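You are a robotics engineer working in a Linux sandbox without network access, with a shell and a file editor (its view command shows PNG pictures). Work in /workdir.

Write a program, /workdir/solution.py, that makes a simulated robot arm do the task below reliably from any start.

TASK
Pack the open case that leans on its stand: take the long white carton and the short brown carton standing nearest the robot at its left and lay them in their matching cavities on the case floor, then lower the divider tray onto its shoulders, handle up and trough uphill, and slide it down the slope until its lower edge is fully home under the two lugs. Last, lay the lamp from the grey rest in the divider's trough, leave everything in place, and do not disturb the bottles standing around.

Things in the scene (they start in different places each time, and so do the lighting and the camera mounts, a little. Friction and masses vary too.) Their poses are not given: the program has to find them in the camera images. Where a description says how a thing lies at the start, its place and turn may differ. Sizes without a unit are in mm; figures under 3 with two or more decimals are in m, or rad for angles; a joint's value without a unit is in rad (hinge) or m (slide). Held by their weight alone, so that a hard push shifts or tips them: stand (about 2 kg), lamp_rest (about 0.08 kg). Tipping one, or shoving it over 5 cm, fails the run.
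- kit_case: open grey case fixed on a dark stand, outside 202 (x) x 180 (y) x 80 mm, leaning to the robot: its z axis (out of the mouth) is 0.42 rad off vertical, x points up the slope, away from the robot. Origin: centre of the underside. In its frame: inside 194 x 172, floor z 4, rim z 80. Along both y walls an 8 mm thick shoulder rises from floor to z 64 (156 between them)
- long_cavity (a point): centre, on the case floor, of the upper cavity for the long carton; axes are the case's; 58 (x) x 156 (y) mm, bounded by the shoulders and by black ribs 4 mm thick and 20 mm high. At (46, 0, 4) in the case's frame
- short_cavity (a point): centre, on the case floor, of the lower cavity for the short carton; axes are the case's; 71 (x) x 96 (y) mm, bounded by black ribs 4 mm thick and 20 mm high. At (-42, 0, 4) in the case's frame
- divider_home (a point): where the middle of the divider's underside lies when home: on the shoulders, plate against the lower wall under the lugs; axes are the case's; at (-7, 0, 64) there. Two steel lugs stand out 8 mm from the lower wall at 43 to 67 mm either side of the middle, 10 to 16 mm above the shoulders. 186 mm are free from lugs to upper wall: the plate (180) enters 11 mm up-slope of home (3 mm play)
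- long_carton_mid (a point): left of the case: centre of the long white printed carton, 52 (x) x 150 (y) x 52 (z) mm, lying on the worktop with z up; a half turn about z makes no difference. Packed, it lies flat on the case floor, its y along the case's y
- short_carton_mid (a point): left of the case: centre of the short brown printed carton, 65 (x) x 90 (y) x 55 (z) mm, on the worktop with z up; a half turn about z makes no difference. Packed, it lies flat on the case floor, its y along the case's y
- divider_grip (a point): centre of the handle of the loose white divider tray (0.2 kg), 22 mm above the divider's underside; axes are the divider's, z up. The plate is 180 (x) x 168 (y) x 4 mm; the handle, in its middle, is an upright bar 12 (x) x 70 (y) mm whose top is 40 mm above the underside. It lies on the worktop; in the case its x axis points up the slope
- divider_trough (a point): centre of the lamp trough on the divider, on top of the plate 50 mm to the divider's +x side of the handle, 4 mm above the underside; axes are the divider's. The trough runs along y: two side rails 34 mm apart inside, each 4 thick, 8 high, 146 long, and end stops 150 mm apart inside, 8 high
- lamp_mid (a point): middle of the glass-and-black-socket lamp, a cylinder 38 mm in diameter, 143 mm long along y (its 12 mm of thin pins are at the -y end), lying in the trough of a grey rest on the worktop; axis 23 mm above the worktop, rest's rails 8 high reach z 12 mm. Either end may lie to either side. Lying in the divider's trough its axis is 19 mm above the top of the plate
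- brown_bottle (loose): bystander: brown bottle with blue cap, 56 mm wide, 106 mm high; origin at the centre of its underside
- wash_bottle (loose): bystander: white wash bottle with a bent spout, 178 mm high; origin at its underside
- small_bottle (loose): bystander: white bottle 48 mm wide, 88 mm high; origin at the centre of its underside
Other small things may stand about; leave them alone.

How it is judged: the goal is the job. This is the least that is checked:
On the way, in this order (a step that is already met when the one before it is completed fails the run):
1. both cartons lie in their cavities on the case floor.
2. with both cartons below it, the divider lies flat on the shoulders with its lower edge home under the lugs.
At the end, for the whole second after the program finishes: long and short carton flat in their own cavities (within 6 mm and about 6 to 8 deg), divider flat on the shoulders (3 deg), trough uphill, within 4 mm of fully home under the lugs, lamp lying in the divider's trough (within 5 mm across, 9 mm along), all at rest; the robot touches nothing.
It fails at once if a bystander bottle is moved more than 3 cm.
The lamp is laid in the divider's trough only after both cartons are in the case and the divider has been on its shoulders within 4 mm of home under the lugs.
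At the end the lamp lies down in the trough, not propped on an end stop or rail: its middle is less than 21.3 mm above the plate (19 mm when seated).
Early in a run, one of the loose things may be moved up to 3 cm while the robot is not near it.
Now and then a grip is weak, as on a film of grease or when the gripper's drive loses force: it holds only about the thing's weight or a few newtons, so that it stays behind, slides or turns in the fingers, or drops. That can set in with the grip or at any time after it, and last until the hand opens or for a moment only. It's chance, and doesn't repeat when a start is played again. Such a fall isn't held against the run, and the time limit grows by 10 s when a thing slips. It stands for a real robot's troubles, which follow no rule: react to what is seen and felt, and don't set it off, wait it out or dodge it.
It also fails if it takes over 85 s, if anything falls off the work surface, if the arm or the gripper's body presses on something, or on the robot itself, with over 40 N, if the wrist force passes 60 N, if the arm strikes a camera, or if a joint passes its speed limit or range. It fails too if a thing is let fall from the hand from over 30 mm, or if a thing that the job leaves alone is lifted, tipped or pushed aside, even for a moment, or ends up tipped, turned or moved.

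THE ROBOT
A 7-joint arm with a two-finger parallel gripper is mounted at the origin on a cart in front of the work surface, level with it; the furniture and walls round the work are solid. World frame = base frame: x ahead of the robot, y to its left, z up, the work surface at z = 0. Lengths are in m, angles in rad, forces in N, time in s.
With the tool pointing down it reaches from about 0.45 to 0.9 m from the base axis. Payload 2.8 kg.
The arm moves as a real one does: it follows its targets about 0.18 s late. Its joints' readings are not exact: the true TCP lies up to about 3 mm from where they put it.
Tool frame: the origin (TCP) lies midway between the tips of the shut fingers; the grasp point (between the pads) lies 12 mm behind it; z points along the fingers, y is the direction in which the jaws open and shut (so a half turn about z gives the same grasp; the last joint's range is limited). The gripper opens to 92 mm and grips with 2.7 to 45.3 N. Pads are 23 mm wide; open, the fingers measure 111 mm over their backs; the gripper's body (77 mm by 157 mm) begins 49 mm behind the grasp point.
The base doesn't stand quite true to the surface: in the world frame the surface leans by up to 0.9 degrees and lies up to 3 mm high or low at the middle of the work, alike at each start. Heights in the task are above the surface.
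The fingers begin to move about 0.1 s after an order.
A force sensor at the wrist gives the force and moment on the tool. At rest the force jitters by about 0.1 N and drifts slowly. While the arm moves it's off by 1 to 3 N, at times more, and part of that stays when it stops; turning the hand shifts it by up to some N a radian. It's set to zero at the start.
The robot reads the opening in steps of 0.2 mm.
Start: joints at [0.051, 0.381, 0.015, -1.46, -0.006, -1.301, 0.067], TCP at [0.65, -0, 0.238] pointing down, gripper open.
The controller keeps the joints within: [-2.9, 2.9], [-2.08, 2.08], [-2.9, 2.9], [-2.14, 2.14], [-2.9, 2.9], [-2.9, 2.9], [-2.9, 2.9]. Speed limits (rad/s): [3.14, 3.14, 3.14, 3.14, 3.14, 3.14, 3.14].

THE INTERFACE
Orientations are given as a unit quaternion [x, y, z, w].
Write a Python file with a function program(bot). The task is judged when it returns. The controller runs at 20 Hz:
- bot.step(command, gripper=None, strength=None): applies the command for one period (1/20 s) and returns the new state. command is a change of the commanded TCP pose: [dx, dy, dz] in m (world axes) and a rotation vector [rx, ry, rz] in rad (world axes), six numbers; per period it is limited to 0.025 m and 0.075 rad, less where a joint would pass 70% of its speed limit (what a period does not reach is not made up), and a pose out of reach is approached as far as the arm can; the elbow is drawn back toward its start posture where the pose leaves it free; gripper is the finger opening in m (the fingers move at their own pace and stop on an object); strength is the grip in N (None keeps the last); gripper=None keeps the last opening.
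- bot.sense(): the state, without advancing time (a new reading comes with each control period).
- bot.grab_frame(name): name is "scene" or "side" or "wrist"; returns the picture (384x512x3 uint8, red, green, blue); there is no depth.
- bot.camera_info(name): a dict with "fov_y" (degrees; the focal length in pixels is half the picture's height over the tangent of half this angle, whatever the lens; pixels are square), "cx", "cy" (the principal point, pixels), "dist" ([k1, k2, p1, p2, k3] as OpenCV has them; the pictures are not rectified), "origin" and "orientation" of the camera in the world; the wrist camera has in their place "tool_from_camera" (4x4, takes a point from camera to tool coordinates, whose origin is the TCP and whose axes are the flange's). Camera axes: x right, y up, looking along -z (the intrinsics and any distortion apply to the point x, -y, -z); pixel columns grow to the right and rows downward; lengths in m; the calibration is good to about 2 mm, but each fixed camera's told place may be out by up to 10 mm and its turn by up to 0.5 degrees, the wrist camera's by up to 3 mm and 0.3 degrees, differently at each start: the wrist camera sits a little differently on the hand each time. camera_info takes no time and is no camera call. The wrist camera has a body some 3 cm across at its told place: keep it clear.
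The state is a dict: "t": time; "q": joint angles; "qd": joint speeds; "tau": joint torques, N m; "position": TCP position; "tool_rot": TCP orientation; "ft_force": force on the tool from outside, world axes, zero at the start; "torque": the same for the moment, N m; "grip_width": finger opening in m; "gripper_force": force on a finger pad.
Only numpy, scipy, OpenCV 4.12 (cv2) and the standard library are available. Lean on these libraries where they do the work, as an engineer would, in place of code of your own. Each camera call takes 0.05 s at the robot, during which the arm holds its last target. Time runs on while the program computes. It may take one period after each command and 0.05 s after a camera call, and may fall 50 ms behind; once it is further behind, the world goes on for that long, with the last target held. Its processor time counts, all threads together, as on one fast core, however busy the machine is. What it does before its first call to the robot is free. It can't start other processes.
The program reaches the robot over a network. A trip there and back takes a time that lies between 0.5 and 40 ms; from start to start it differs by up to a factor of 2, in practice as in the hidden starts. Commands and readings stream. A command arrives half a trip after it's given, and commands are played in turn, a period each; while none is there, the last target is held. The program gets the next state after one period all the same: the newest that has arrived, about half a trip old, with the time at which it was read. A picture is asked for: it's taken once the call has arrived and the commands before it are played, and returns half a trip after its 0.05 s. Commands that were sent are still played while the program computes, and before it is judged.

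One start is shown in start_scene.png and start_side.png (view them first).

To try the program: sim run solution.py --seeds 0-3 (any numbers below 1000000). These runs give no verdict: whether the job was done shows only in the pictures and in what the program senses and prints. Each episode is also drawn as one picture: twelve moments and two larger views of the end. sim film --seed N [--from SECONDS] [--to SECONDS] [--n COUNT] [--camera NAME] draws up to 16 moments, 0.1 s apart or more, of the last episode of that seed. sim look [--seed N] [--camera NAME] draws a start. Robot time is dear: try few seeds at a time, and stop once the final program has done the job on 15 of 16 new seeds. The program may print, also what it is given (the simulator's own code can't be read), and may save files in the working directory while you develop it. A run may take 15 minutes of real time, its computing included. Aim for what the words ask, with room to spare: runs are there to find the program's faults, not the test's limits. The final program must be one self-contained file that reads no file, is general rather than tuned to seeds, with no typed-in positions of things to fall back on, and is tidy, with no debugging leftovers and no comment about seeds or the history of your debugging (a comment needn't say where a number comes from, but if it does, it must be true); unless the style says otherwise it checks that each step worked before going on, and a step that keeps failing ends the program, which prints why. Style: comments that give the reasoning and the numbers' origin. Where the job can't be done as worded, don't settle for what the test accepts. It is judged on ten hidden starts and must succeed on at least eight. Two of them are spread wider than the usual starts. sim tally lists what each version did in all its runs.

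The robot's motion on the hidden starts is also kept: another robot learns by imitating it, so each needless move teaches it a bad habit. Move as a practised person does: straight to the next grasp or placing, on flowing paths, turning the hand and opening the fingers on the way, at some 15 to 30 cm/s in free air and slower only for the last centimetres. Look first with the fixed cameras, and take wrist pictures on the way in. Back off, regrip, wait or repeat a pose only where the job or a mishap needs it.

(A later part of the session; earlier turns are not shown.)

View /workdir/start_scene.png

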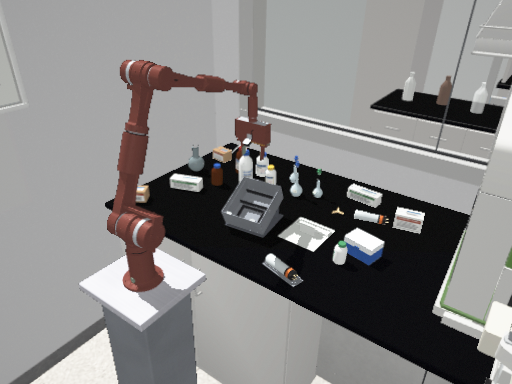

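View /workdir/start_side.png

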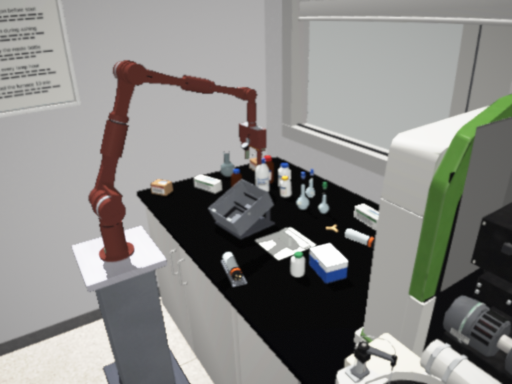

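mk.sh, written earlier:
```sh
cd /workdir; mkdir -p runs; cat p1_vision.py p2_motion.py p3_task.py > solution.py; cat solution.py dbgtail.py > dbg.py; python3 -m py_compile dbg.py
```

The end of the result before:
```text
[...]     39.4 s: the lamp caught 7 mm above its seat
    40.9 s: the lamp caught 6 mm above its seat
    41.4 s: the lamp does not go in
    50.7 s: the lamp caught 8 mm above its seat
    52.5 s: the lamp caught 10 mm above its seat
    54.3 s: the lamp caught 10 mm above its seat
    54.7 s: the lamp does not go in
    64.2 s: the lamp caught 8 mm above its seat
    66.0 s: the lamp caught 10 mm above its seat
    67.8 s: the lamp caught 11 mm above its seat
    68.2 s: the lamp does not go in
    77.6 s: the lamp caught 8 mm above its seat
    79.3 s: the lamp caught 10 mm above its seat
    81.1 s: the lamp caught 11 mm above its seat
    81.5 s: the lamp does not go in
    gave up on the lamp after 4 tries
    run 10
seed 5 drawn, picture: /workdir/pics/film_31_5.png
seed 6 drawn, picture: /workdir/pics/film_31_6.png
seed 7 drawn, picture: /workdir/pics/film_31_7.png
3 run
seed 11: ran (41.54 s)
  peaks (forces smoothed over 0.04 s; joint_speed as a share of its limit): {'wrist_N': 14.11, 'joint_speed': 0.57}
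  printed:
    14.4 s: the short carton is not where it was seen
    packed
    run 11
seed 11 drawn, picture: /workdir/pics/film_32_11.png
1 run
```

```bash
cd /workdir; python3 an.py 11; cp pics/a.png pics/b.png; python3 an.py 9 28 60 | grep -v '^[12]\?[0-9]\.'; cp pics/a.png pics/c.png;  python3 an.py 10 0 55; python3 st.py 9 33.4 34.7 2;python3 st.py 10 36.6 38.1 2
```

View /workdir/pics/b.png

View /workdir/pics/c.png

```text
1 0.1  | short w [537.3 333.9  31.1] [ 7.3  0.7 -0.3] a1.00 s0.76
3 2.8  | long w [441.3 383.9  33.9] [ 7.3  0.7 -0.2] a0.98 s1.00
4 3.2  | long w [442.1 382.4  30.8] [ 6.7  0.7 -0.1] a0.96 s1.00
5 5.3  | long hand [0.7 1.3 2.5] [-0.1  0.2 -0.1] a1.00 s0.39
6 6.3  | case w [508.6  96.7  58.1] [-11.4 -23.4  -0.3] a0.71 s0.41
7 6.9  | long hand [0.7 1.3 2.6] [-0.1  0.2 -0.1] a1.00 s0.39 | case w [509.1  98.   58.1] [-11.1 -23.4  -0.2] a0.92 s0.59
8 10.1  | case w [509.2  97.4  59.6] [-11.1 -23.4  -0.2] a0.68 s0.57 | long incase [42.1  2.6 30.2] [-0.  -0.1  0.2] a1.00 s0.78
9 11.6  | short w [536.3 342.3  31.3] [ 7.6  0.5 -0.1] a0.78 s1.00
10 11.9  | short w [534.9 339.   36.3] [ 7.4  0.6 -0. ] a1.00 s1.00
11 12.3  | short w [535.3 336.7  32.4] [ 6.9  0.6 -0.2] a1.00 s1.00
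12 13.2  | short w [533.4 337.3  32.3] [ 7.3  0.7 -0.2] a0.89 s1.00
13 13.7  | short w [537.3 337.2  30.3] [ 7.5  0.6 -0.1] a0.77 s1.00
14 14.2  | short w [535.4 337.8  33.3] [ 7.   0.6 -0.2] a1.00 s1.00
15 14.8  | short w [535.1 337.2  32.1] [ 6.8  0.6 -0.2] a1.00 s1.00
17 15.5  | short w [535.  337.   31.9] [ 6.9  0.6 -0.2] a0.99 s1.00
18 15.8  | short w [534.  336.7  32.7] [ 6.8  0.6 -0.2] a0.90 s1.00
19 18.2  | short hand [-0.8  1.3  4.7] [-0.   0.5 -0.1] a1.00 s0.51
20 18.9  | case w [508.3  97.2  57.9] [-10.9 -23.5  -0.4] a0.65 s0.25
21 19.5  | short hand [-1.2  1.4  4.8] [-0.   0.4 -0.1] a0.98 s0.51 | case w [509.3  97.9  58.3] [-10.8 -23.4  -0.4] a0.71 s0.40
22 22.3  | case w [510.7  96.8  59.4] [-10.9 -23.4  -0.5] a0.80 s0.35 | short incase [-44.8   1.5  31.2] [-0.3  0.   0.2] a1.00 s0.81
23 24.4  | div w [ 610.2 -255.9    6.7] [ 3.5  0.7 -0.5] a1.00 s0.75
24 24.7  | div w [ 610.5 -255.4    4.6] [ 3.5  0.7 -0.3] a1.00 s0.84
25 26.9  | div hand [-1.   1.8 13.3] [ 0.  -0.4 -0.3] a1.00 s0.65
26 28.6  | case w [512.3  98.7  58.6] [-11.  -23.4  -0.5] a0.82 s0.45
27 29.2  | div hand [-1.2  1.9 13.4] [ 0.  -0.4 -0.3] a1.00 s0.65 | case w [511.5  98.3  58.5] [-11.  -23.4  -0.4] a0.63 s0.25
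28 32.5  | case w [510.8  98.2  60.2] [-10.9 -23.5  -0.4] a0.89 s0.34 | div incase [-7.2  1.1 63. ] [-0.1  0.   0.3] a1.00 s0.64
29 34.1  | lamp w [ 410.9 -220.6   32.8] [20.7  0.7 -0.1] a0.96 s1.00
30 34.5  | lamp w [ 411.7 -220.6   30.6] [20.5  0.7 -0. ] a0.93 s1.00
31 36.9  | lamp hand [-1.6  2.  -7. ] [ 0.3 -4.4 -0.2] a0.67 s0.40
32 37.7  | case w [512.4  98.4  57.8] [-11.1 -23.5  -0.2] a0.83 s0.30
33 38.1  | case w [511.1  98.6  56.9] [-11.  -23.5  -0.2] a0.98 s0.33
34 40.1  | case w [510.9  98.9  59.1] [-11.  -23.4  -0.2] a0.97 s0.33 | lamp incase [40.8  0.8 86.2] [-0.  0. -0.] a1.00 s1.00
4.3417 press None [-93.5 286.   16.2]
9.25 press [-8.1  1.  11.7] [45.5  1.5 30.5]
17.3083 press None [-29.3 239.6 -11.7]
21.4667 press [-7.3  1.   9.6] [-39.    0.7  32.6]
25.875 press None [ 133.2 -326.1 -105.9]
30.7833 press [-3.8 -1.5  4.2] [ 3.9 -0.3 63.1]
31.6833 press [ 3.7 -2.3  1.7] [-5.9  0.6 65.1]
35.6417 press None [ -47.8 -331.1  -20.7]
39.2 press [-7.1 -0.4 11.6] [42.6  1.3 88.3]
21 28.3  | lamp w [ 345.5 -346.9   33. ] [-16.3   0.5  -0.5] a0.93 s0.78
22 28.7  | lamp w [ 345.4 -347.1   33.8] [-16.4   0.5  -0.4] a0.95 s1.00
23 31.6  | lamp hand [  0.9  -0.8 -17.8] [ 0.1  1.8 -0.2] a0.92 s0.38
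24 33.0  | case w [590.9  54.4  60.7] [ -2.4 -23.6  -0.3] a0.99 s0.36
25 33.6  | case w [589.3  53.5  60.5] [ -2.4 -23.6  -0.3] a0.96 s0.32
26 35.0  | case w [591.7  53.3  60.4] [ -2.7 -23.6  -0.3] a0.70 s0.33
27 36.5  | case w [593.7  53.5  61.5] [ -2.9 -23.5  -0.3] a0.68 s0.33
28 42.5  | lamp w [ 347.2 -348.5   35.5] [-16.2   0.6  -0.4] a0.93 s1.00
29 42.8  | lamp w [ 347.2 -348.6   35. ] [-16.2   0.5  -0.5] a0.94 s1.00
30 43.1  | lamp w [ 347.1 -348.6   35. ] [-16.2   0.6  -0.5] a0.95 s1.00
31 45.5  | lamp hand [ 0.3  2.1 -7.3] [0.  0.1 0. ] a0.82 s0.40
32 47.0  | case w [595.9  54.3  59.3] [ -3.1 -23.6  -0.2] a0.46 s0.45
33 47.5  | case w [595.3  53.   62.6] [ -3.1 -23.5  -0.3] a0.74 s0.33
34 49.9  | case w [597.9  53.3  60.6] [ -3.1 -23.5  -0.2] a0.96 s0.37 | lamp incase [40.9 -0.2 86.3] [-0.2 -0.   0.1] a0.89 s1.00
30.325 press None [-222.  -410.1   53.8]
34.5167 press [-9.8  0.4 12.4] [42.9  1.6 94.1]
35.9417 press [-6.2  0.2  5.8] [43.6  0.5 94.2]
37.425 press [-9.8  0.4 12.5] [44.4  0.  92.6]
41.325 press [-2.3  4.3 15.8] [-216.3 -411.9   70.5]
44.2583 press None [-221.5 -414.4   55.8]
49.0 press None [43.2  1.4 82.5]
1 0.1  | long w [670.3 223.   29.4] [ 1.2  0.8 -0.1] a0.99 s1.00 | short w [430.8 340.7  32.3] [ 3.7  0.7 -0.2] a0.08 s0.25
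3 2.8  | long w [668.8 225.6  30.8] [ 1.6  0.7 -0.2] a1.00 s1.00
4 3.3  | long w [667.8 224.8  30.3] [ 0.9  0.6 -0.2] a0.94 s1.00
5 5.5  | long hand [-13.1  -0.3   1.4] [-0.3  0.6 -0.2] a1.00 s0.45
6 6.5  | case w [515.5  12.7  58.7] [ -6.4 -23.4  -0.2] a0.83 s0.41
7 7.5  | long hand [-13.3  -0.3   1.4] [-0.3  0.7 -0.2] a0.81 s0.45 | case w [515.3  12.5  58.9] [ -6.5 -23.4  -0.2] a0.83 s0.56
8 10.6  | case w [516.3  12.3  59.1] [ -6.7 -23.4  -0.2] a0.94 s0.52 | long incase [43.  -0.8 30.9] [ 0.1 -0.2 -0.9] a0.97 s0.71
9 13.3  | short w [410.5 436.2  34.3] [-4.9  0.6 -0.3] a1.00 s1.00
10 13.6  | short w [410.3 436.   32.4] [-5.   0.6 -0.2] a0.97 s1.00
11 15.7  | short hand [-0.5 -0.3  3.5] [-0.   0.7 -0. ] a1.00 s0.52
12 17.2  | case w [516.3  12.7  59.2] [ -6.6 -23.4  -0.3] a0.63 s0.29
13 17.7  | short hand [-0.7 -0.3  3.5] [-0.   0.7 -0. ] a1.00 s0.52 | case w [516.7  12.2  59.4] [ -6.6 -23.5  -0.4] a0.83 s0.39
14 20.6  | case w [518.   11.9  60.5] [ -6.8 -23.5  -0.3] a0.95 s0.36 | short incase [-45.   -1.4  31.1] [-0.   0.2  0.4] a1.00 s0.84
15 22.7  | div w [ 574.2 -382.1    8.6] [11.2  0.6 -0.3] a1.00 s0.80
16 23.1  | div w [ 574.6 -381.8    8.5] [11.2  0.6 -0.3] a1.00 s0.88
17 25.2  | div hand [ 3.9 -0.1 13. ] [-0.2  8.1 -0. ] a1.00 s0.67
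18 27.1  | case w [518.6  12.6  59. ] [ -6.7 -23.5  -0.3] a0.92 s0.21
19 27.7  | div hand [ 3.6  0.  13.2] [-0.2  8.1 -0. ] a0.99 s0.67 | case w [518.2  12.6  58.7] [ -6.9 -23.5  -0.3] a0.85 s0.30
20 31.1  | case w [519.4  12.5  60.4] [ -6.9 -23.5  -0.3] a0.80 s0.40 | div incase [-7.  -0.7 63.7] [-0.1  0.   0.1] a1.00 s0.72
21 32.8  | lamp w [ 385.3 -296.8   31.9] [-15.4   0.5  -0.5] a0.96 s1.00
22 33.1  | lamp w [ 386.1 -295.6   32.6] [-15.3   0.5  -0.5] a0.90 s1.00
23 35.5  | lamp hand [ -0.5  -3.3 -17.7] [ 0.   1.7 -0.1] a1.00 s0.40
24 36.7  | case w [520.2  13.7  58.4] [ -6.9 -23.6  -0.3] a0.97 s0.31
25 37.1  | case w [518.6  12.1  58.1] [ -7.1 -23.6  -0.3] a0.99 s0.33
26 38.4  | case w [518.9  13.7  57.9] [ -7.1 -23.5  -0.3] a0.50 s0.33
27 39.9  | case w [518.6  12.1  58.1] [ -7.1 -23.6  -0.3] a0.05 s0.33
28 45.2  | lamp w [ 387.9 -296.4   31.5] [-15.1   0.6  -0.4] a0.93 s1.00
29 45.6  | lamp w [ 387.9 -296.5   31.7] [-15.    0.6  -0.4] a0.95 s1.00
30 45.9  | lamp w [ 388.  -296.5   31.8] [-15.    0.6  -0.5] a0.95 s1.00
31 48.3  | lamp hand [  0.3  -3.1 -16.3] [-0.2  1.5 -0. ] a0.86 s0.40
32 49.5  | case w [519.1  11.7  58.2] [ -7.  -23.6  -0.3] a0.13 s0.31
33 49.8  | case w [518.4  12.6  58.1] [ -7.1 -23.5  -0.3] a0.05 s0.34
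34 51.7  | case w [518.3  10.2  58.1] [ -7.1 -23.5  -0.2] a0.20 s0.32
35 53.4  | case w [518.7  10.1  58. ] [ -7.1 -23.5  -0.2] a0.23 s0.33
4.575 press None [114.7 256.5 -77.2]
9.7583 press [-5.8 -0.7  8.8] [46.  -0.1 29.9]
14.7417 press None [-150.8  408.2   42.5]
19.7167 press [-8.5  0.4 15. ] [-38.3  -2.1  33.9]
24.25 press None [  79.7 -385.8  -78.5]
29.3833 press [-7.6  2.1 11.9] [ 4.1 -1.5 63.6]
30.3333 press [3.9 0.1 3. ] [-5.4 -0.5 66.2]
34.275 press None [-101.9 -322.     2.9]
37.9583 press [-13.9  -1.6  18.4] [42.7 -0.3 96.8]
39.3833 press [-10.2  -1.8  17.8] [45.6  0.6 94.4]
40.9167 press [-11.6  -2.2  21. ] [46.8  1.9 93. ]
44.1167 press [-1.   0.8 12.6] [ -93.5 -321.    21. ]
47.0417 press None [ -97.2 -322.5    5. ]
50.725 press [ 0.4 -0.9  8.3] [45.5  0.6 94.9]
52.5083 press [-3.  -2.  12.6] [42.4 -0.1 97. ]
54.3333 press [-1.8 -0.6  8.1] [41.9  0.3 97.3]
57.5333 press [-1.3  3.  15.3] [ -91.9 -321.5   19.1]
60.525 press None [ -94.5 -322.7    3.7]
64.2083 press [ 0.1 -1.2  8.5] [46.1  0.8 95.2]
65.9833 press [-2.  -0.1 11.5] [43.   0.2 97.3]
67.7583 press [-1.6 -0.9 10.9] [42.1 -0.1 97.9]
70.9583 press [-2.8  2.2 18.1] [ -88.6 -321.9   18.5]
73.8917 press None [ -91.7 -322.9    2.4]
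77.575 press [-0.4 -1.1  9.7] [45.2  0.5 95. ]
79.35 press [-3.4 -1.3 13.3] [42.2 -0.2 96.9]
81.1333 press [-4.8 -0.5  8.8] [41.3  0.2 97.5]
33.44 [586.8  54.8 178.1] err [-0.6 -1.4  0.2] [ 0.  0. -0.] trim [ 1.5  2.2 -1.2] [0.  0.  0.1] F [-0.5 -0.4 -1.2] w35.7 g23.9 q3 -0.11
33.54 [586.8  54.8 178.1] err [0.9 0.1 0.1] [ 0.  -0.1  0.1] trim [ 1.5  2.1 -1.2] [0.  0.  0.1] F [-0.3 -0.2 -1.1] w35.7 g23.9 q3 -0.11
33.72 [587.   54.4 176.2] err [1.4 1.9 1.9] [ 0.  -0.2  0.1] trim [ 1.3  2.  -1.2] [0. 0. 0.] F [-1.1 -0.3 -0.6] w35.7 g23.9 q3 -0.11
33.82 [587.7  53.9 172.8] err [1.1 2.7 4.9] [ 0.1 -0.2  0.2] trim [ 1.1  1.8 -1.2] [0.  0.1 0. ] F [-0.9 -0.3 -0.7] w35.7 g23.9 q3 -0.12
33.92 [589.4  53.6 168.1] err [0.4 2.5 8.4] [ 0.1 -0.3  0.1] trim [ 0.9  1.7 -1.3] [0.  0.1 0. ] F [-0.9 -0.1 -0.5] w35.7 g23.9 q3 -0.12
34.02 [591.8  53.5 162.6] err [-0.3  2.2 11.2] [ 0.1 -0.4  0.1] trim [ 0.7  1.6 -1.4] [-0.   0.1  0. ] F [-0.6 -0.1 -0.7] w35.7 g23.9 q3 -0.12
34.12 [594.2  53.3 157.1] err [-1.6  2.1 11.7] [ 0.  -0.3  0.2] trim [ 0.6  1.5 -1.5] [-0.   0.1  0. ] F [-0.3 -0.3 -1.3] w35.7 g23.9 q3 -0.12
34.22 [596.4  53.2 152.2] err [-2.4  2.2 10.8] [ 0.  -0.2  0.2] trim [ 0.4  1.4 -1.5] [-0.   0.1 -0. ] F [-0.7 -0.5 -1.5] w35.7 g23.9 q3 -0.12
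34.32 [598.4  53.1 147.6] err [-2.7  1.8  9.6] [ 0.  -0.1  0.2] trim [ 0.4  1.3 -1.6] [-0.   0.1 -0. ] F [-0.6 -0.2 -1.8] w35.7 g23.9 q3 -0.12
34.42 [599.9  53.  144. ] err [-2.5  1.4  8.2] [ 0.  -0.1  0.1] trim [ 0.3  1.2 -1.6] [-0.   0.1 -0. ] F [-0.3  0.1 -1.2] w35.7 g23.9 q3 -0.12
34.52 [600.8  53.  142.1] err [-2.   0.7  5.8] [-0.  -0.   0.2] trim [ 0.3  1.1 -1.6] [-0.   0.1 -0. ] F [-10.5   0.3  11.4] w35.7 g23.9 q3 -0.13
34.62 [596.8  53.7 152.2] err [ 4.4 -0.1 -4.5] [ 0.1 -0.3 -0.1] trim [ 0.3  1.1 -1.6] [-0.   0.1 -0. ] F [-5.7  0.3 12. ] w35.7 g24.0 q3 -0.13
36.60 [509.2  -8.5 178.8] err [-14.9 -34.7   1.4] [ 0.4  2.9 -1. ] trim [-1.1 -3.1 -1.6] [ 0.1  0.4 -0.2] F [-1.  -0.4 -1.3] w35.7 g23.9 q3 -1.47
36.78 [514.8   5.2 178. ] err [ -8.9 -18.1   1.9] [ 0.3  1.7 -0.4] trim [-1.  -3.2 -1.6] [ 0.1  0.4 -0.2] F [-0.8  0.5 -1. ] w35.7 g23.9 q3 -1.51
36.88 [517.4  11.5 177.1] err [ -7.2 -15.1   2.3] [ 0.2  1.3 -0.5] trim [-1.  -3.2 -1.7] [ 0.1  0.4 -0.2] F [-1.1  0.2 -0.7] w35.7 g23.9 q3 -1.53
36.98 [518.4  13.8 176.9] err [-4.5 -8.6  1.8] [ 0.1  0.8 -0.4] trim [-1.  -3.2 -1.7] [ 0.1  0.4 -0.2] F [-0.2  0.5 -1.2] w35.7 g23.9 q3 -1.54
37.16 [518.5  13.5 176.1] err [-1.   0.8  1.5] [0.1 0.1 0.1] trim [-0.9 -3.4 -1.8] [ 0.1  0.4 -0.2] F [ 0.3 -0.  -1.4] w35.7 g23.9 q3 -1.56
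37.26 [518.9  12.6 173.5] err [-0.7  1.8  3.6] [ 0.1 -0.   0.1] trim [-0.9 -3.5 -1.8] [ 0.1  0.4 -0.2] F [-0.1  0.  -1.3] w35.7 g23.9 q3 -1.57
37.36 [520.1  11.7 169.3] err [-1.3  1.6  6.6] [-0.1 -0.1  0.1] trim [-0.9 -3.5 -1.8] [ 0.1  0.4 -0.2] F [ 0.1  0.3 -0.7] w35.7 g23.9 q3 -1.57
37.46 [522.2  11.3 164.1] err [-2.6 -0.4  8.8] [-0.2 -0.1 -0.1] trim [-0.9 -3.4 -1.9] [ 0.1  0.4 -0.2] F [-1.   0.5 -1.3] w35.7 g23.9 q3 -1.58
37.56 [524.6  11.  158.6] err [-3.6 -1.  10. ] [-0.1 -0.1 -0.2] trim [-0.9 -3.3 -1.9] [ 0.1  0.4 -0.2] F [-0.7  0.1 -1.7] w35.7 g23.9 q3 -1.60
37.66 [526.9  10.7 153.2] err [-4.  -0.6 10.3] [-0.1 -0.1 -0.1] trim [-1.  -3.2 -1.9] [ 0.1  0.4 -0.2] F [-0.8  0.  -1.1] w35.7 g23.9 q3 -1.61
37.76 [528.9  10.4 148.8] err [-3.6  0.2  9.4] [ 0.  -0.1 -0. ] trim [-1.  -3.2 -1.9] [ 0.1  0.4 -0.2] F [-0.   0.7 -1.3] w35.7 g23.9 q3 -1.63
37.86 [530.8  10.2 144.3] err [-3.5  0.6  8.7] [ 0.1 -0.1  0. ] trim [-1.  -3.2 -1.9] [ 0.1  0.4 -0.2] F [-0.7 -0.1 -1.1] w35.7 g23.9 q3 -1.64
37.96 [532.   10.  141.6] err [-2.9  0.8  7.4] [-0.  -0.   0.1] trim [-1.  -3.3 -1.9] [ 0.1  0.4 -0.2] F [-14.5  -1.3  17.3] w35.7 g24.0 q3 -1.64
38.06 [527.2  11.  153.3] err [ 6.7  0.7 -4.5] [-0.  -0.6  0.1] trim [-1.  -3.3 -1.9] [ 0.1  0.4 -0.2] F [-5.8 -0.3 17. ] w35.7 g24.0 q3 -1.65
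```

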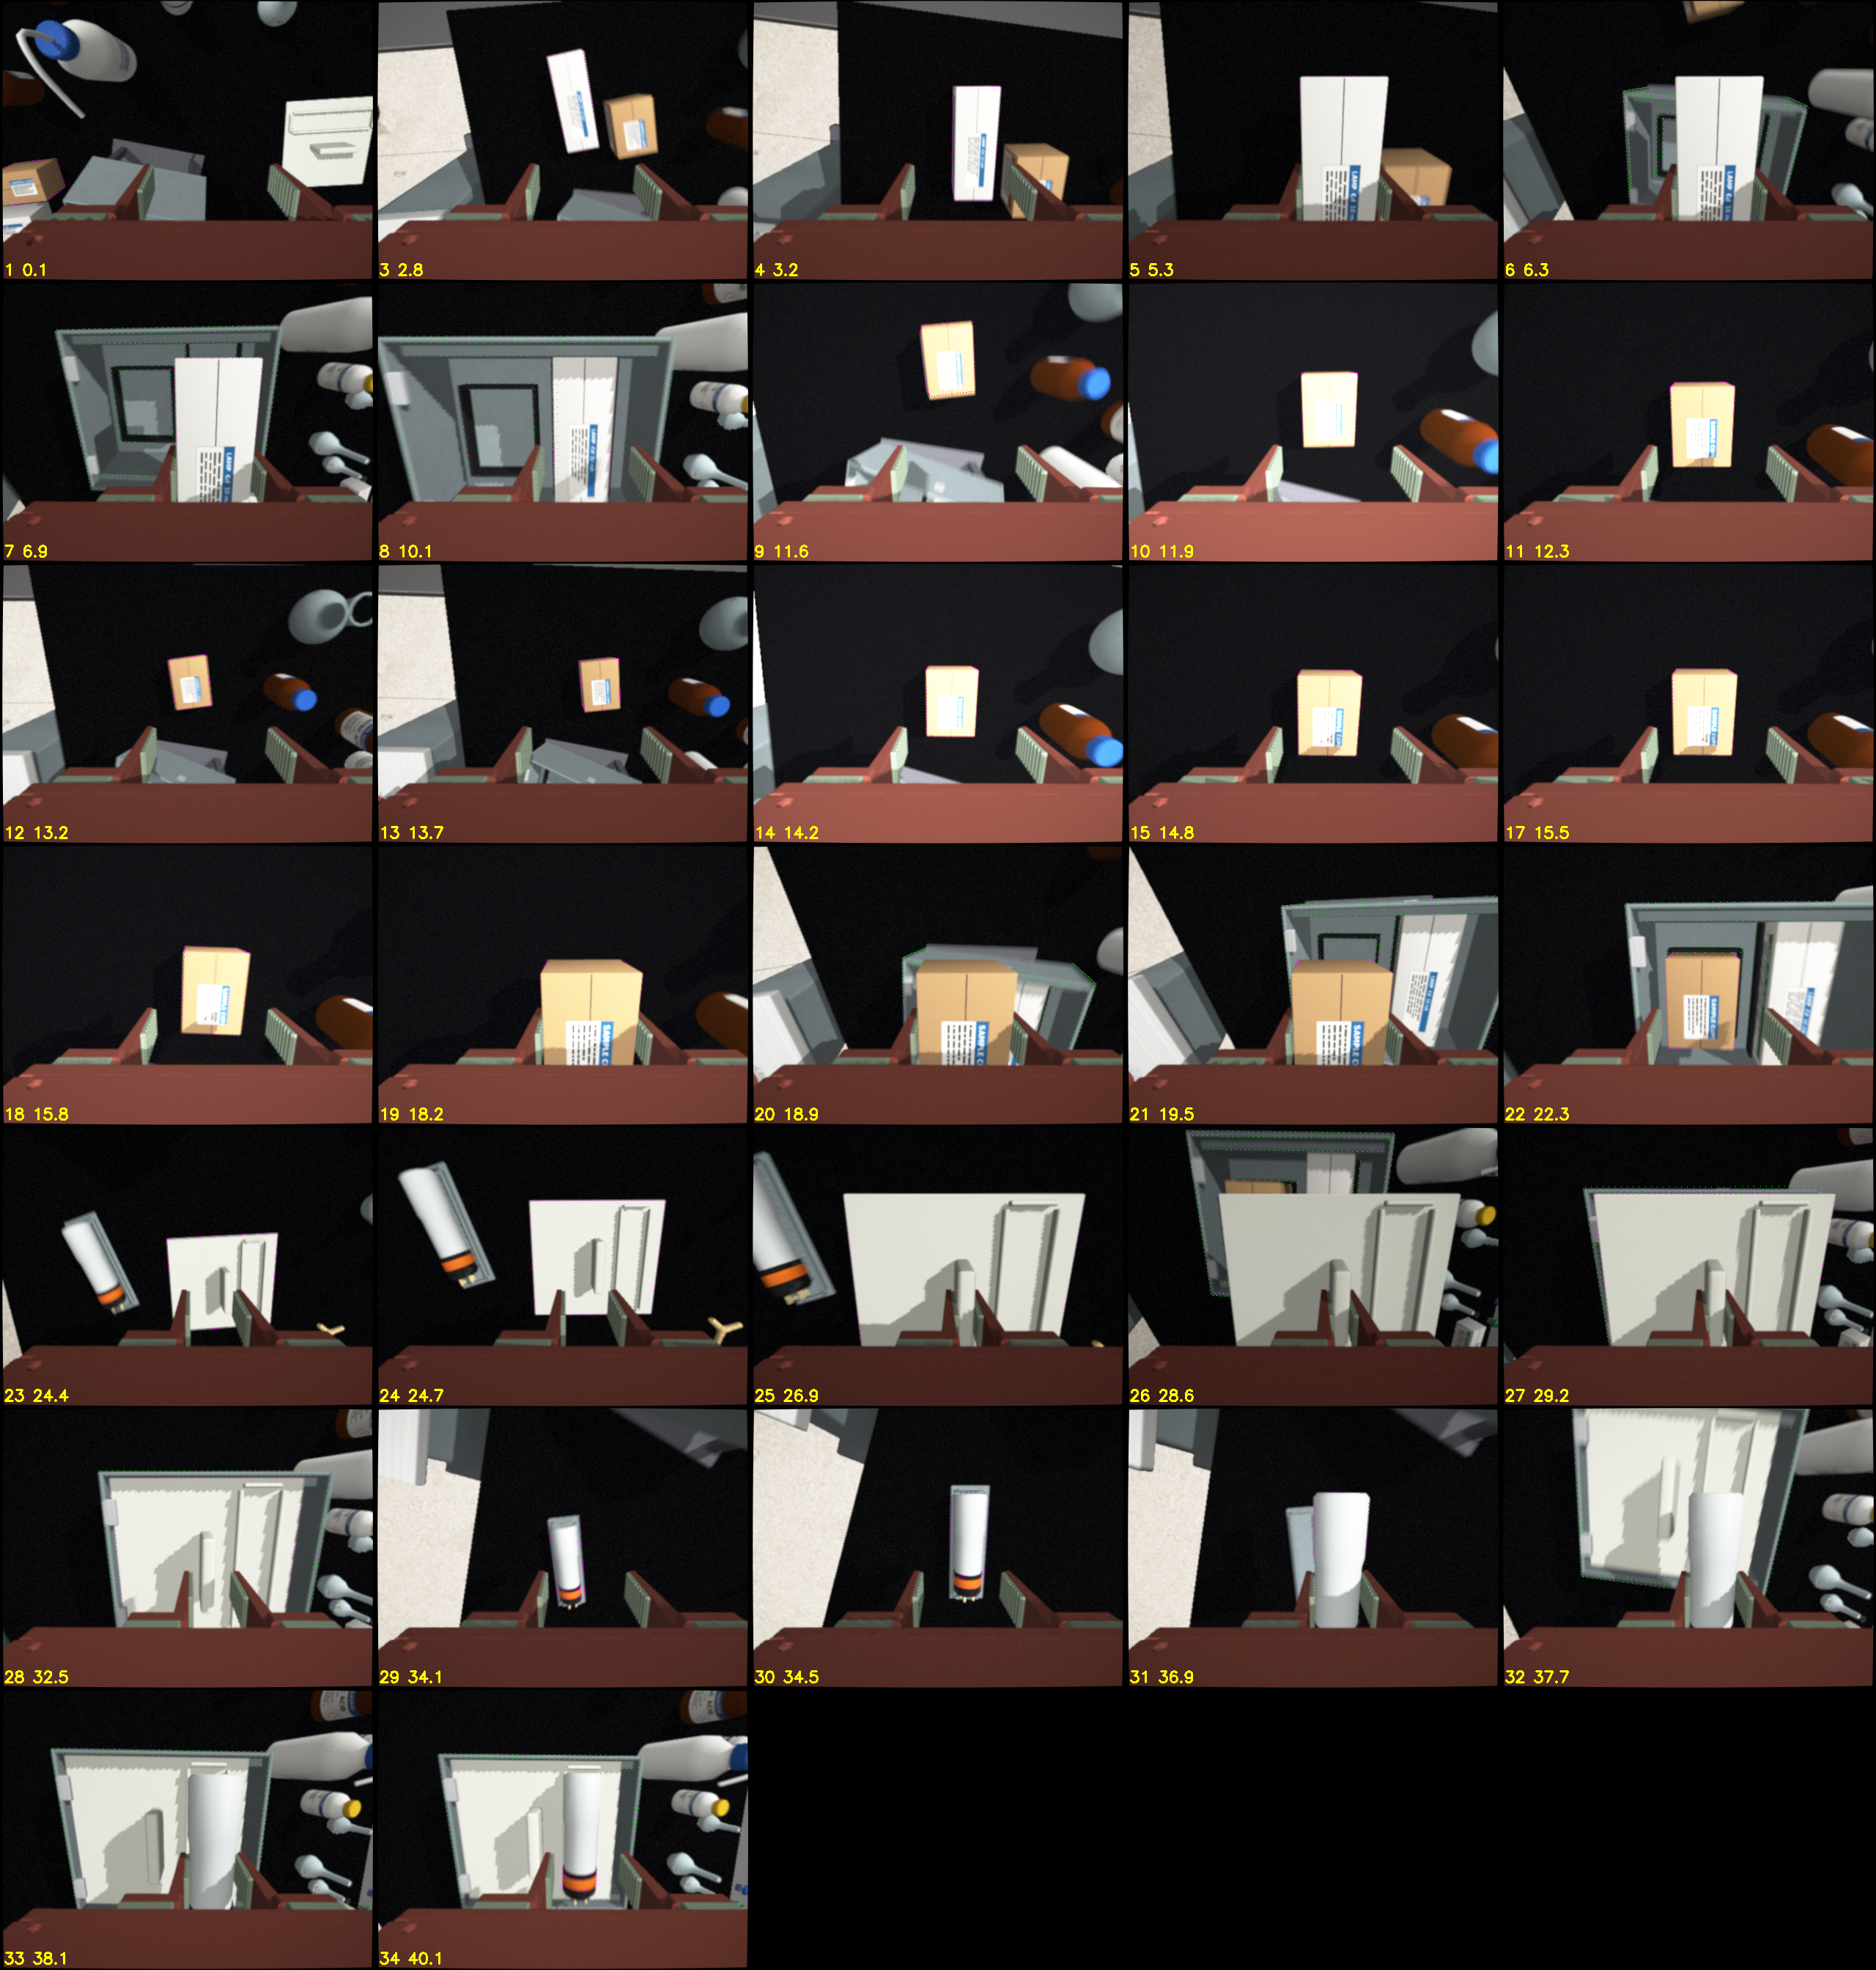

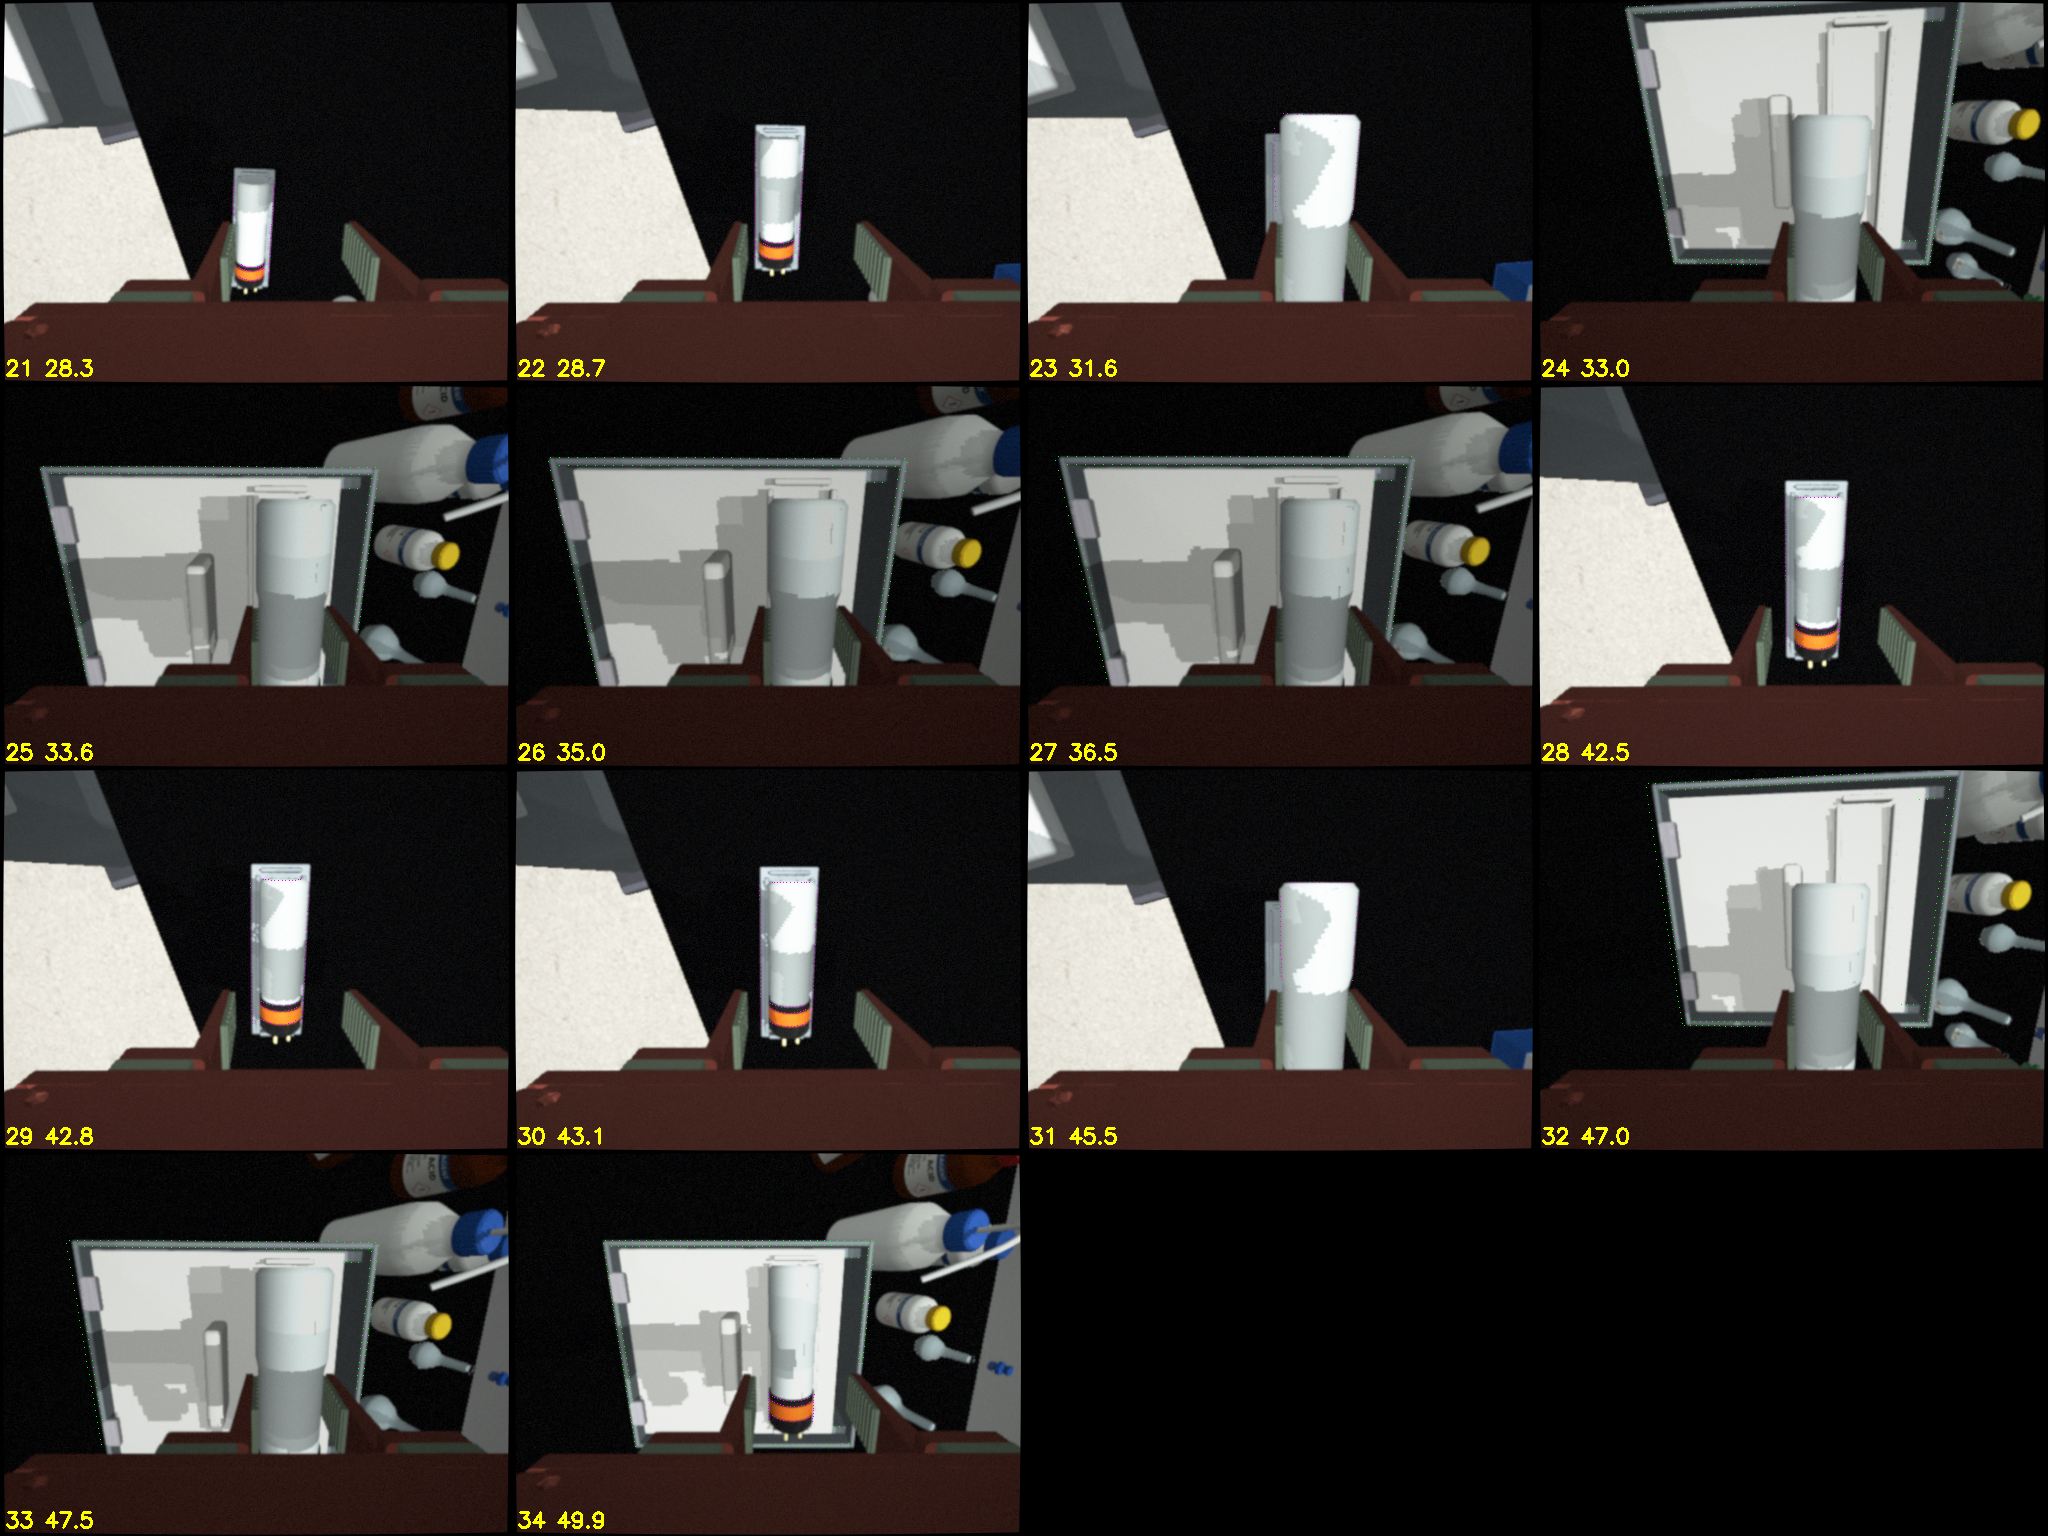

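```bash
cd /workdir; python3 - <<'E'
s=open('p1_vision.py').read()
s=s.replace("(r > 70) & (g > 0.66 * r) & (g < 0.95 * r) & (b < 0.8 * r) & (b < 0.9 * g)","(r > 70) & (g > 0.66 * r) & ((g < 0.95 * r) | (r > 245)) & (b > 0.4 * r) & (b < 0.9 * g)")
s=s.replace('''def shows_colour(view, thing, T):
    """Whether the thing's colour is where T puts it."""
''','''def plausible(view, thing, match):
    """Whether the thing's colour is where the match puts it. Glare can wash the colour out,
    so a whole outline that fits counts too."""
    if match.pose is None or (match.agree > 0.95 and match.seen > 0.9):
        return match.pose is not None
''').replace("uv = view.project(apply(T, patch))[None]","uv = view.project(apply(match.pose, patch))[None]").replace("shows_colour(view, thing, match.pose)","plausible(view, thing, match)")
s=s.replace('''def find_case_near(view, guess, others=()):
    """6 cm covers the fixed camera's error (3 cm on the worktop) and a 3 cm shove."""
    poses = [case_at(guess[:2, 3], heading(guess) + yaw) for yaw in span(0.12, 0.04)]
    found = search(view, CASE, poses, flat_shifts(0.06, 0.003), 1.5, others, keep=2)''','''def find_case_near(view, guess, within, others):
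    poses = [case_at(guess[:2, 3], heading(guess) + yaw) for yaw in span(2.5 * within, 0.6 * within)]
    found = search(view, CASE, poses, flat_shifts(within, within / 20), 1.5, others, keep=2)''')
s=s.replace("        self.add_box_edges(((-25, -70, -23), (25, 70, -19)), LIGHT, (1,), step=4)","        self.add_box_edges(((-25, -70, -23), (25, 70, -19)), LIGHT, (1,), step=4)").replace("    BAND_Y = -0.040  # middle of the orange band\n","    BAND_Y = -0.040  # middle of the orange band\n    REST = grid((-25, 25), (-85, 85), (-23, -11)) * MM  # the corners of its rest\n")
open('p1_vision.py','w').write(s)

s=open('p2_motion.py').read()
s=s.replace("self.time_left() < 0.25","self.time_left() < 0.12")
open('p2_motion.py','w').write(s)

s=open('p3_task.py').read()
s=s.replace("shows_colour(view, thing, match.pose)","plausible(view, thing, match)")
a=s.index('    def measure_case');b=s.index('    # ---- moving about')
s=s[:a]+'''    def measure_case(self, view, wide=False, also=None):
        """Wide is 6 cm, for the fixed camera's error (3 cm on the worktop) and a 3 cm shove.
        Otherwise the case is expected where it was, or where a push has slid its stand to."""
        others = self.in_the_way()[:-1] + ([also] if also else [])
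        if self.arm.held:
            others.append((self.arm.held.shape, view.tool @ self.arm.held.in_hand))
        match = Match()
        if not wide:
            match = fit(view, CASE, self.case, (0.002, 0.002, 0.001, 0.003, 0.003, 0.01), others, (3, 2, 2))
        if match.agree < 0.7:
            moved = find_case_near(view, self.case, 0.06 if wide else 0.015, others)
            if moved.agree > match.agree + 0.1 and moved.seen > 0.15:
                match = moved
        if match.agree > 0.6:
            self.case = match.pose
        return match.agree > 0.6

    def measure_in_hand(self, view, thing, first=False):
        """Update where the thing sits in the fingers; returns the change, or None if it is not
        made out. The jaws leave it free only to slide along the pads and turn about their axis.
        The first picture has the black worktop behind it; later ones overrule it only if clear."""
        loose = np.array([0.005, 0.002, 0.003, 0.005, 0.03, 0.005])
        T, axes = view.tool @ thing.in_hand, view.tool[:3, :3]
        if thing is self.lamp:
            # Its slim outline says little of its depth, and the grey rest below would mislead.
            loose[1] = 0.0003
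            view.blank(apply(thing.spot, LampShape.REST), margin=6)
            match = fit(view, thing.shape, T, loose * (1, 1, 0.1, 0.2, 0.1, 0.2), reaches=(8, 5, 3), axes=axes)
        elif first:
            match = fit(view, thing.shape, T, loose, reaches=(10, 6, 3, 2), axes=axes)
        else:
            match = fit(view, thing.shape, T, loose * 0.15, reaches=(4, 3, 2), axes=axes)
        if match.agree < (0.6 if thing is self.lamp else 0.8):
            pivot = view.tool @ frame(-Z * 0.012)
            poses = [pivot @ frame(R=turn(Y * a)) @ inv(pivot) @ T for a in span(0.7, 0.1)]
            shifts = grid(span(0.018, 0.003), [0], np.arange(-0.009, 0.022, 0.003)) @ axes.T
            moved = best_of(fit(view, thing.shape, T, loose, reaches=(8, 5, 3, 2), axes=axes)
                            for T in search(view, thing.shape, poses, shifts, 3, keep=3))
            if moved.agree > max(match.agree + 0.15, 0.6 if first else 0.8):
                match = moved
        if match.agree < 0.5:
            return None
        now = inv(view.tool) @ match.pose
        change, thing.in_hand = difference(now, thing.in_hand), now
        if first and match.agree > 0.9:
            self.between_jaws = now[1, 3]
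        return change

'''+s[b:]
s=s.replace("thing.in_hand[1, 3] = 0  # the jaws have centred it","thing.in_hand[1, 3] = self.between_jaws")
s=s.replace("        self.packed = {}","        self.between_jaws = 0.0  # tool y at which the camera, with its mount's error, sees a gripped thing\n        self.packed = {}")
s=s.replace("CREEP = 0.005","CREEP = 0.006").replace("CREEP + 0.005, 0.016, limit)","CREEP + 0.005, 0.015)").replace("slack, limit=4.5):","slack):").replace("slack=0.004, limit=7)  # enough to level a lamp that has turned a little","slack=0.004)")
s=s.replace('''            seat = lying(self.least_short(thing, lying, 0.02, 0.12))
            return [(frame(Z * 0.04) @ seat, 0, 0), (frame(Z * CREEP) @ seat, 0, 0.9)]''','''            above = frame(Z * 0.04) @ lying(self.least_short(thing, lying, 0.06, 0.3))
            seat = lying(self.least_short(thing, lying, 0.03, 0.1))  # more, and a fingertip meets the rail
            return [(above, 0, 0), (frame(Z * CREEP) @ seat, 0, 0.9)]''')
s=s.replace('''            view.blank(apply(thing.spot, LampShape.REST), margin=6)''','''            view.blank(apply(thing.spot, LampShape.REST), margin=6)''')
s=s.replace('''            self.lift_out(thing)
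            self.measure_in_hand(arm.look(), thing, first=True)''','''            self.lift_out(thing)
            if thing is not self.lamp:
                self.measure_in_hand(arm.look(), thing, first=True)''')
open('p3_task.py','w').write(s)
E
sh mk.sh; sim run dbg.py --seeds 6-9
```

```text
seed 6: ran (38.72 s)
  peaks (forces smoothed over 0.04 s; joint_speed as a share of its limit): {'wrist_N': 16.24, 'joint_speed': 0.37}
  printed:
    packed
    run 12
seed 7: ran (44.79 s)
  peaks (forces smoothed over 0.04 s; joint_speed as a share of its limit): {'wrist_N': 16.82, 'joint_speed': 0.58}
  printed:
    25.8 s: the divider slipped out of the fingers
    packed
    run 14
seed 8: ran (37.5 s)
  peaks (forces smoothed over 0.04 s; joint_speed as a share of its limit): {'wrist_N': 18.65, 'joint_speed': 0.58}
  printed:
    packed
    run 13
seed 9: ran (49.28 s)
  peaks (forces smoothed over 0.04 s; joint_speed as a share of its limit): {'wrist_N': 13.09, 'joint_speed': 0.27}
  printed:
    17.3 s: the short carton is not where it was seen
    packed
    run 15
seed 6 drawn, picture: /workdir/pics/film_36_6.png
seed 7 drawn, picture: /workdir/pics/film_36_7.png
seed 8 drawn, picture: /workdir/pics/film_36_8.png
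seed 9 drawn, picture: /workdir/pics/film_36_9.png
4 run
```

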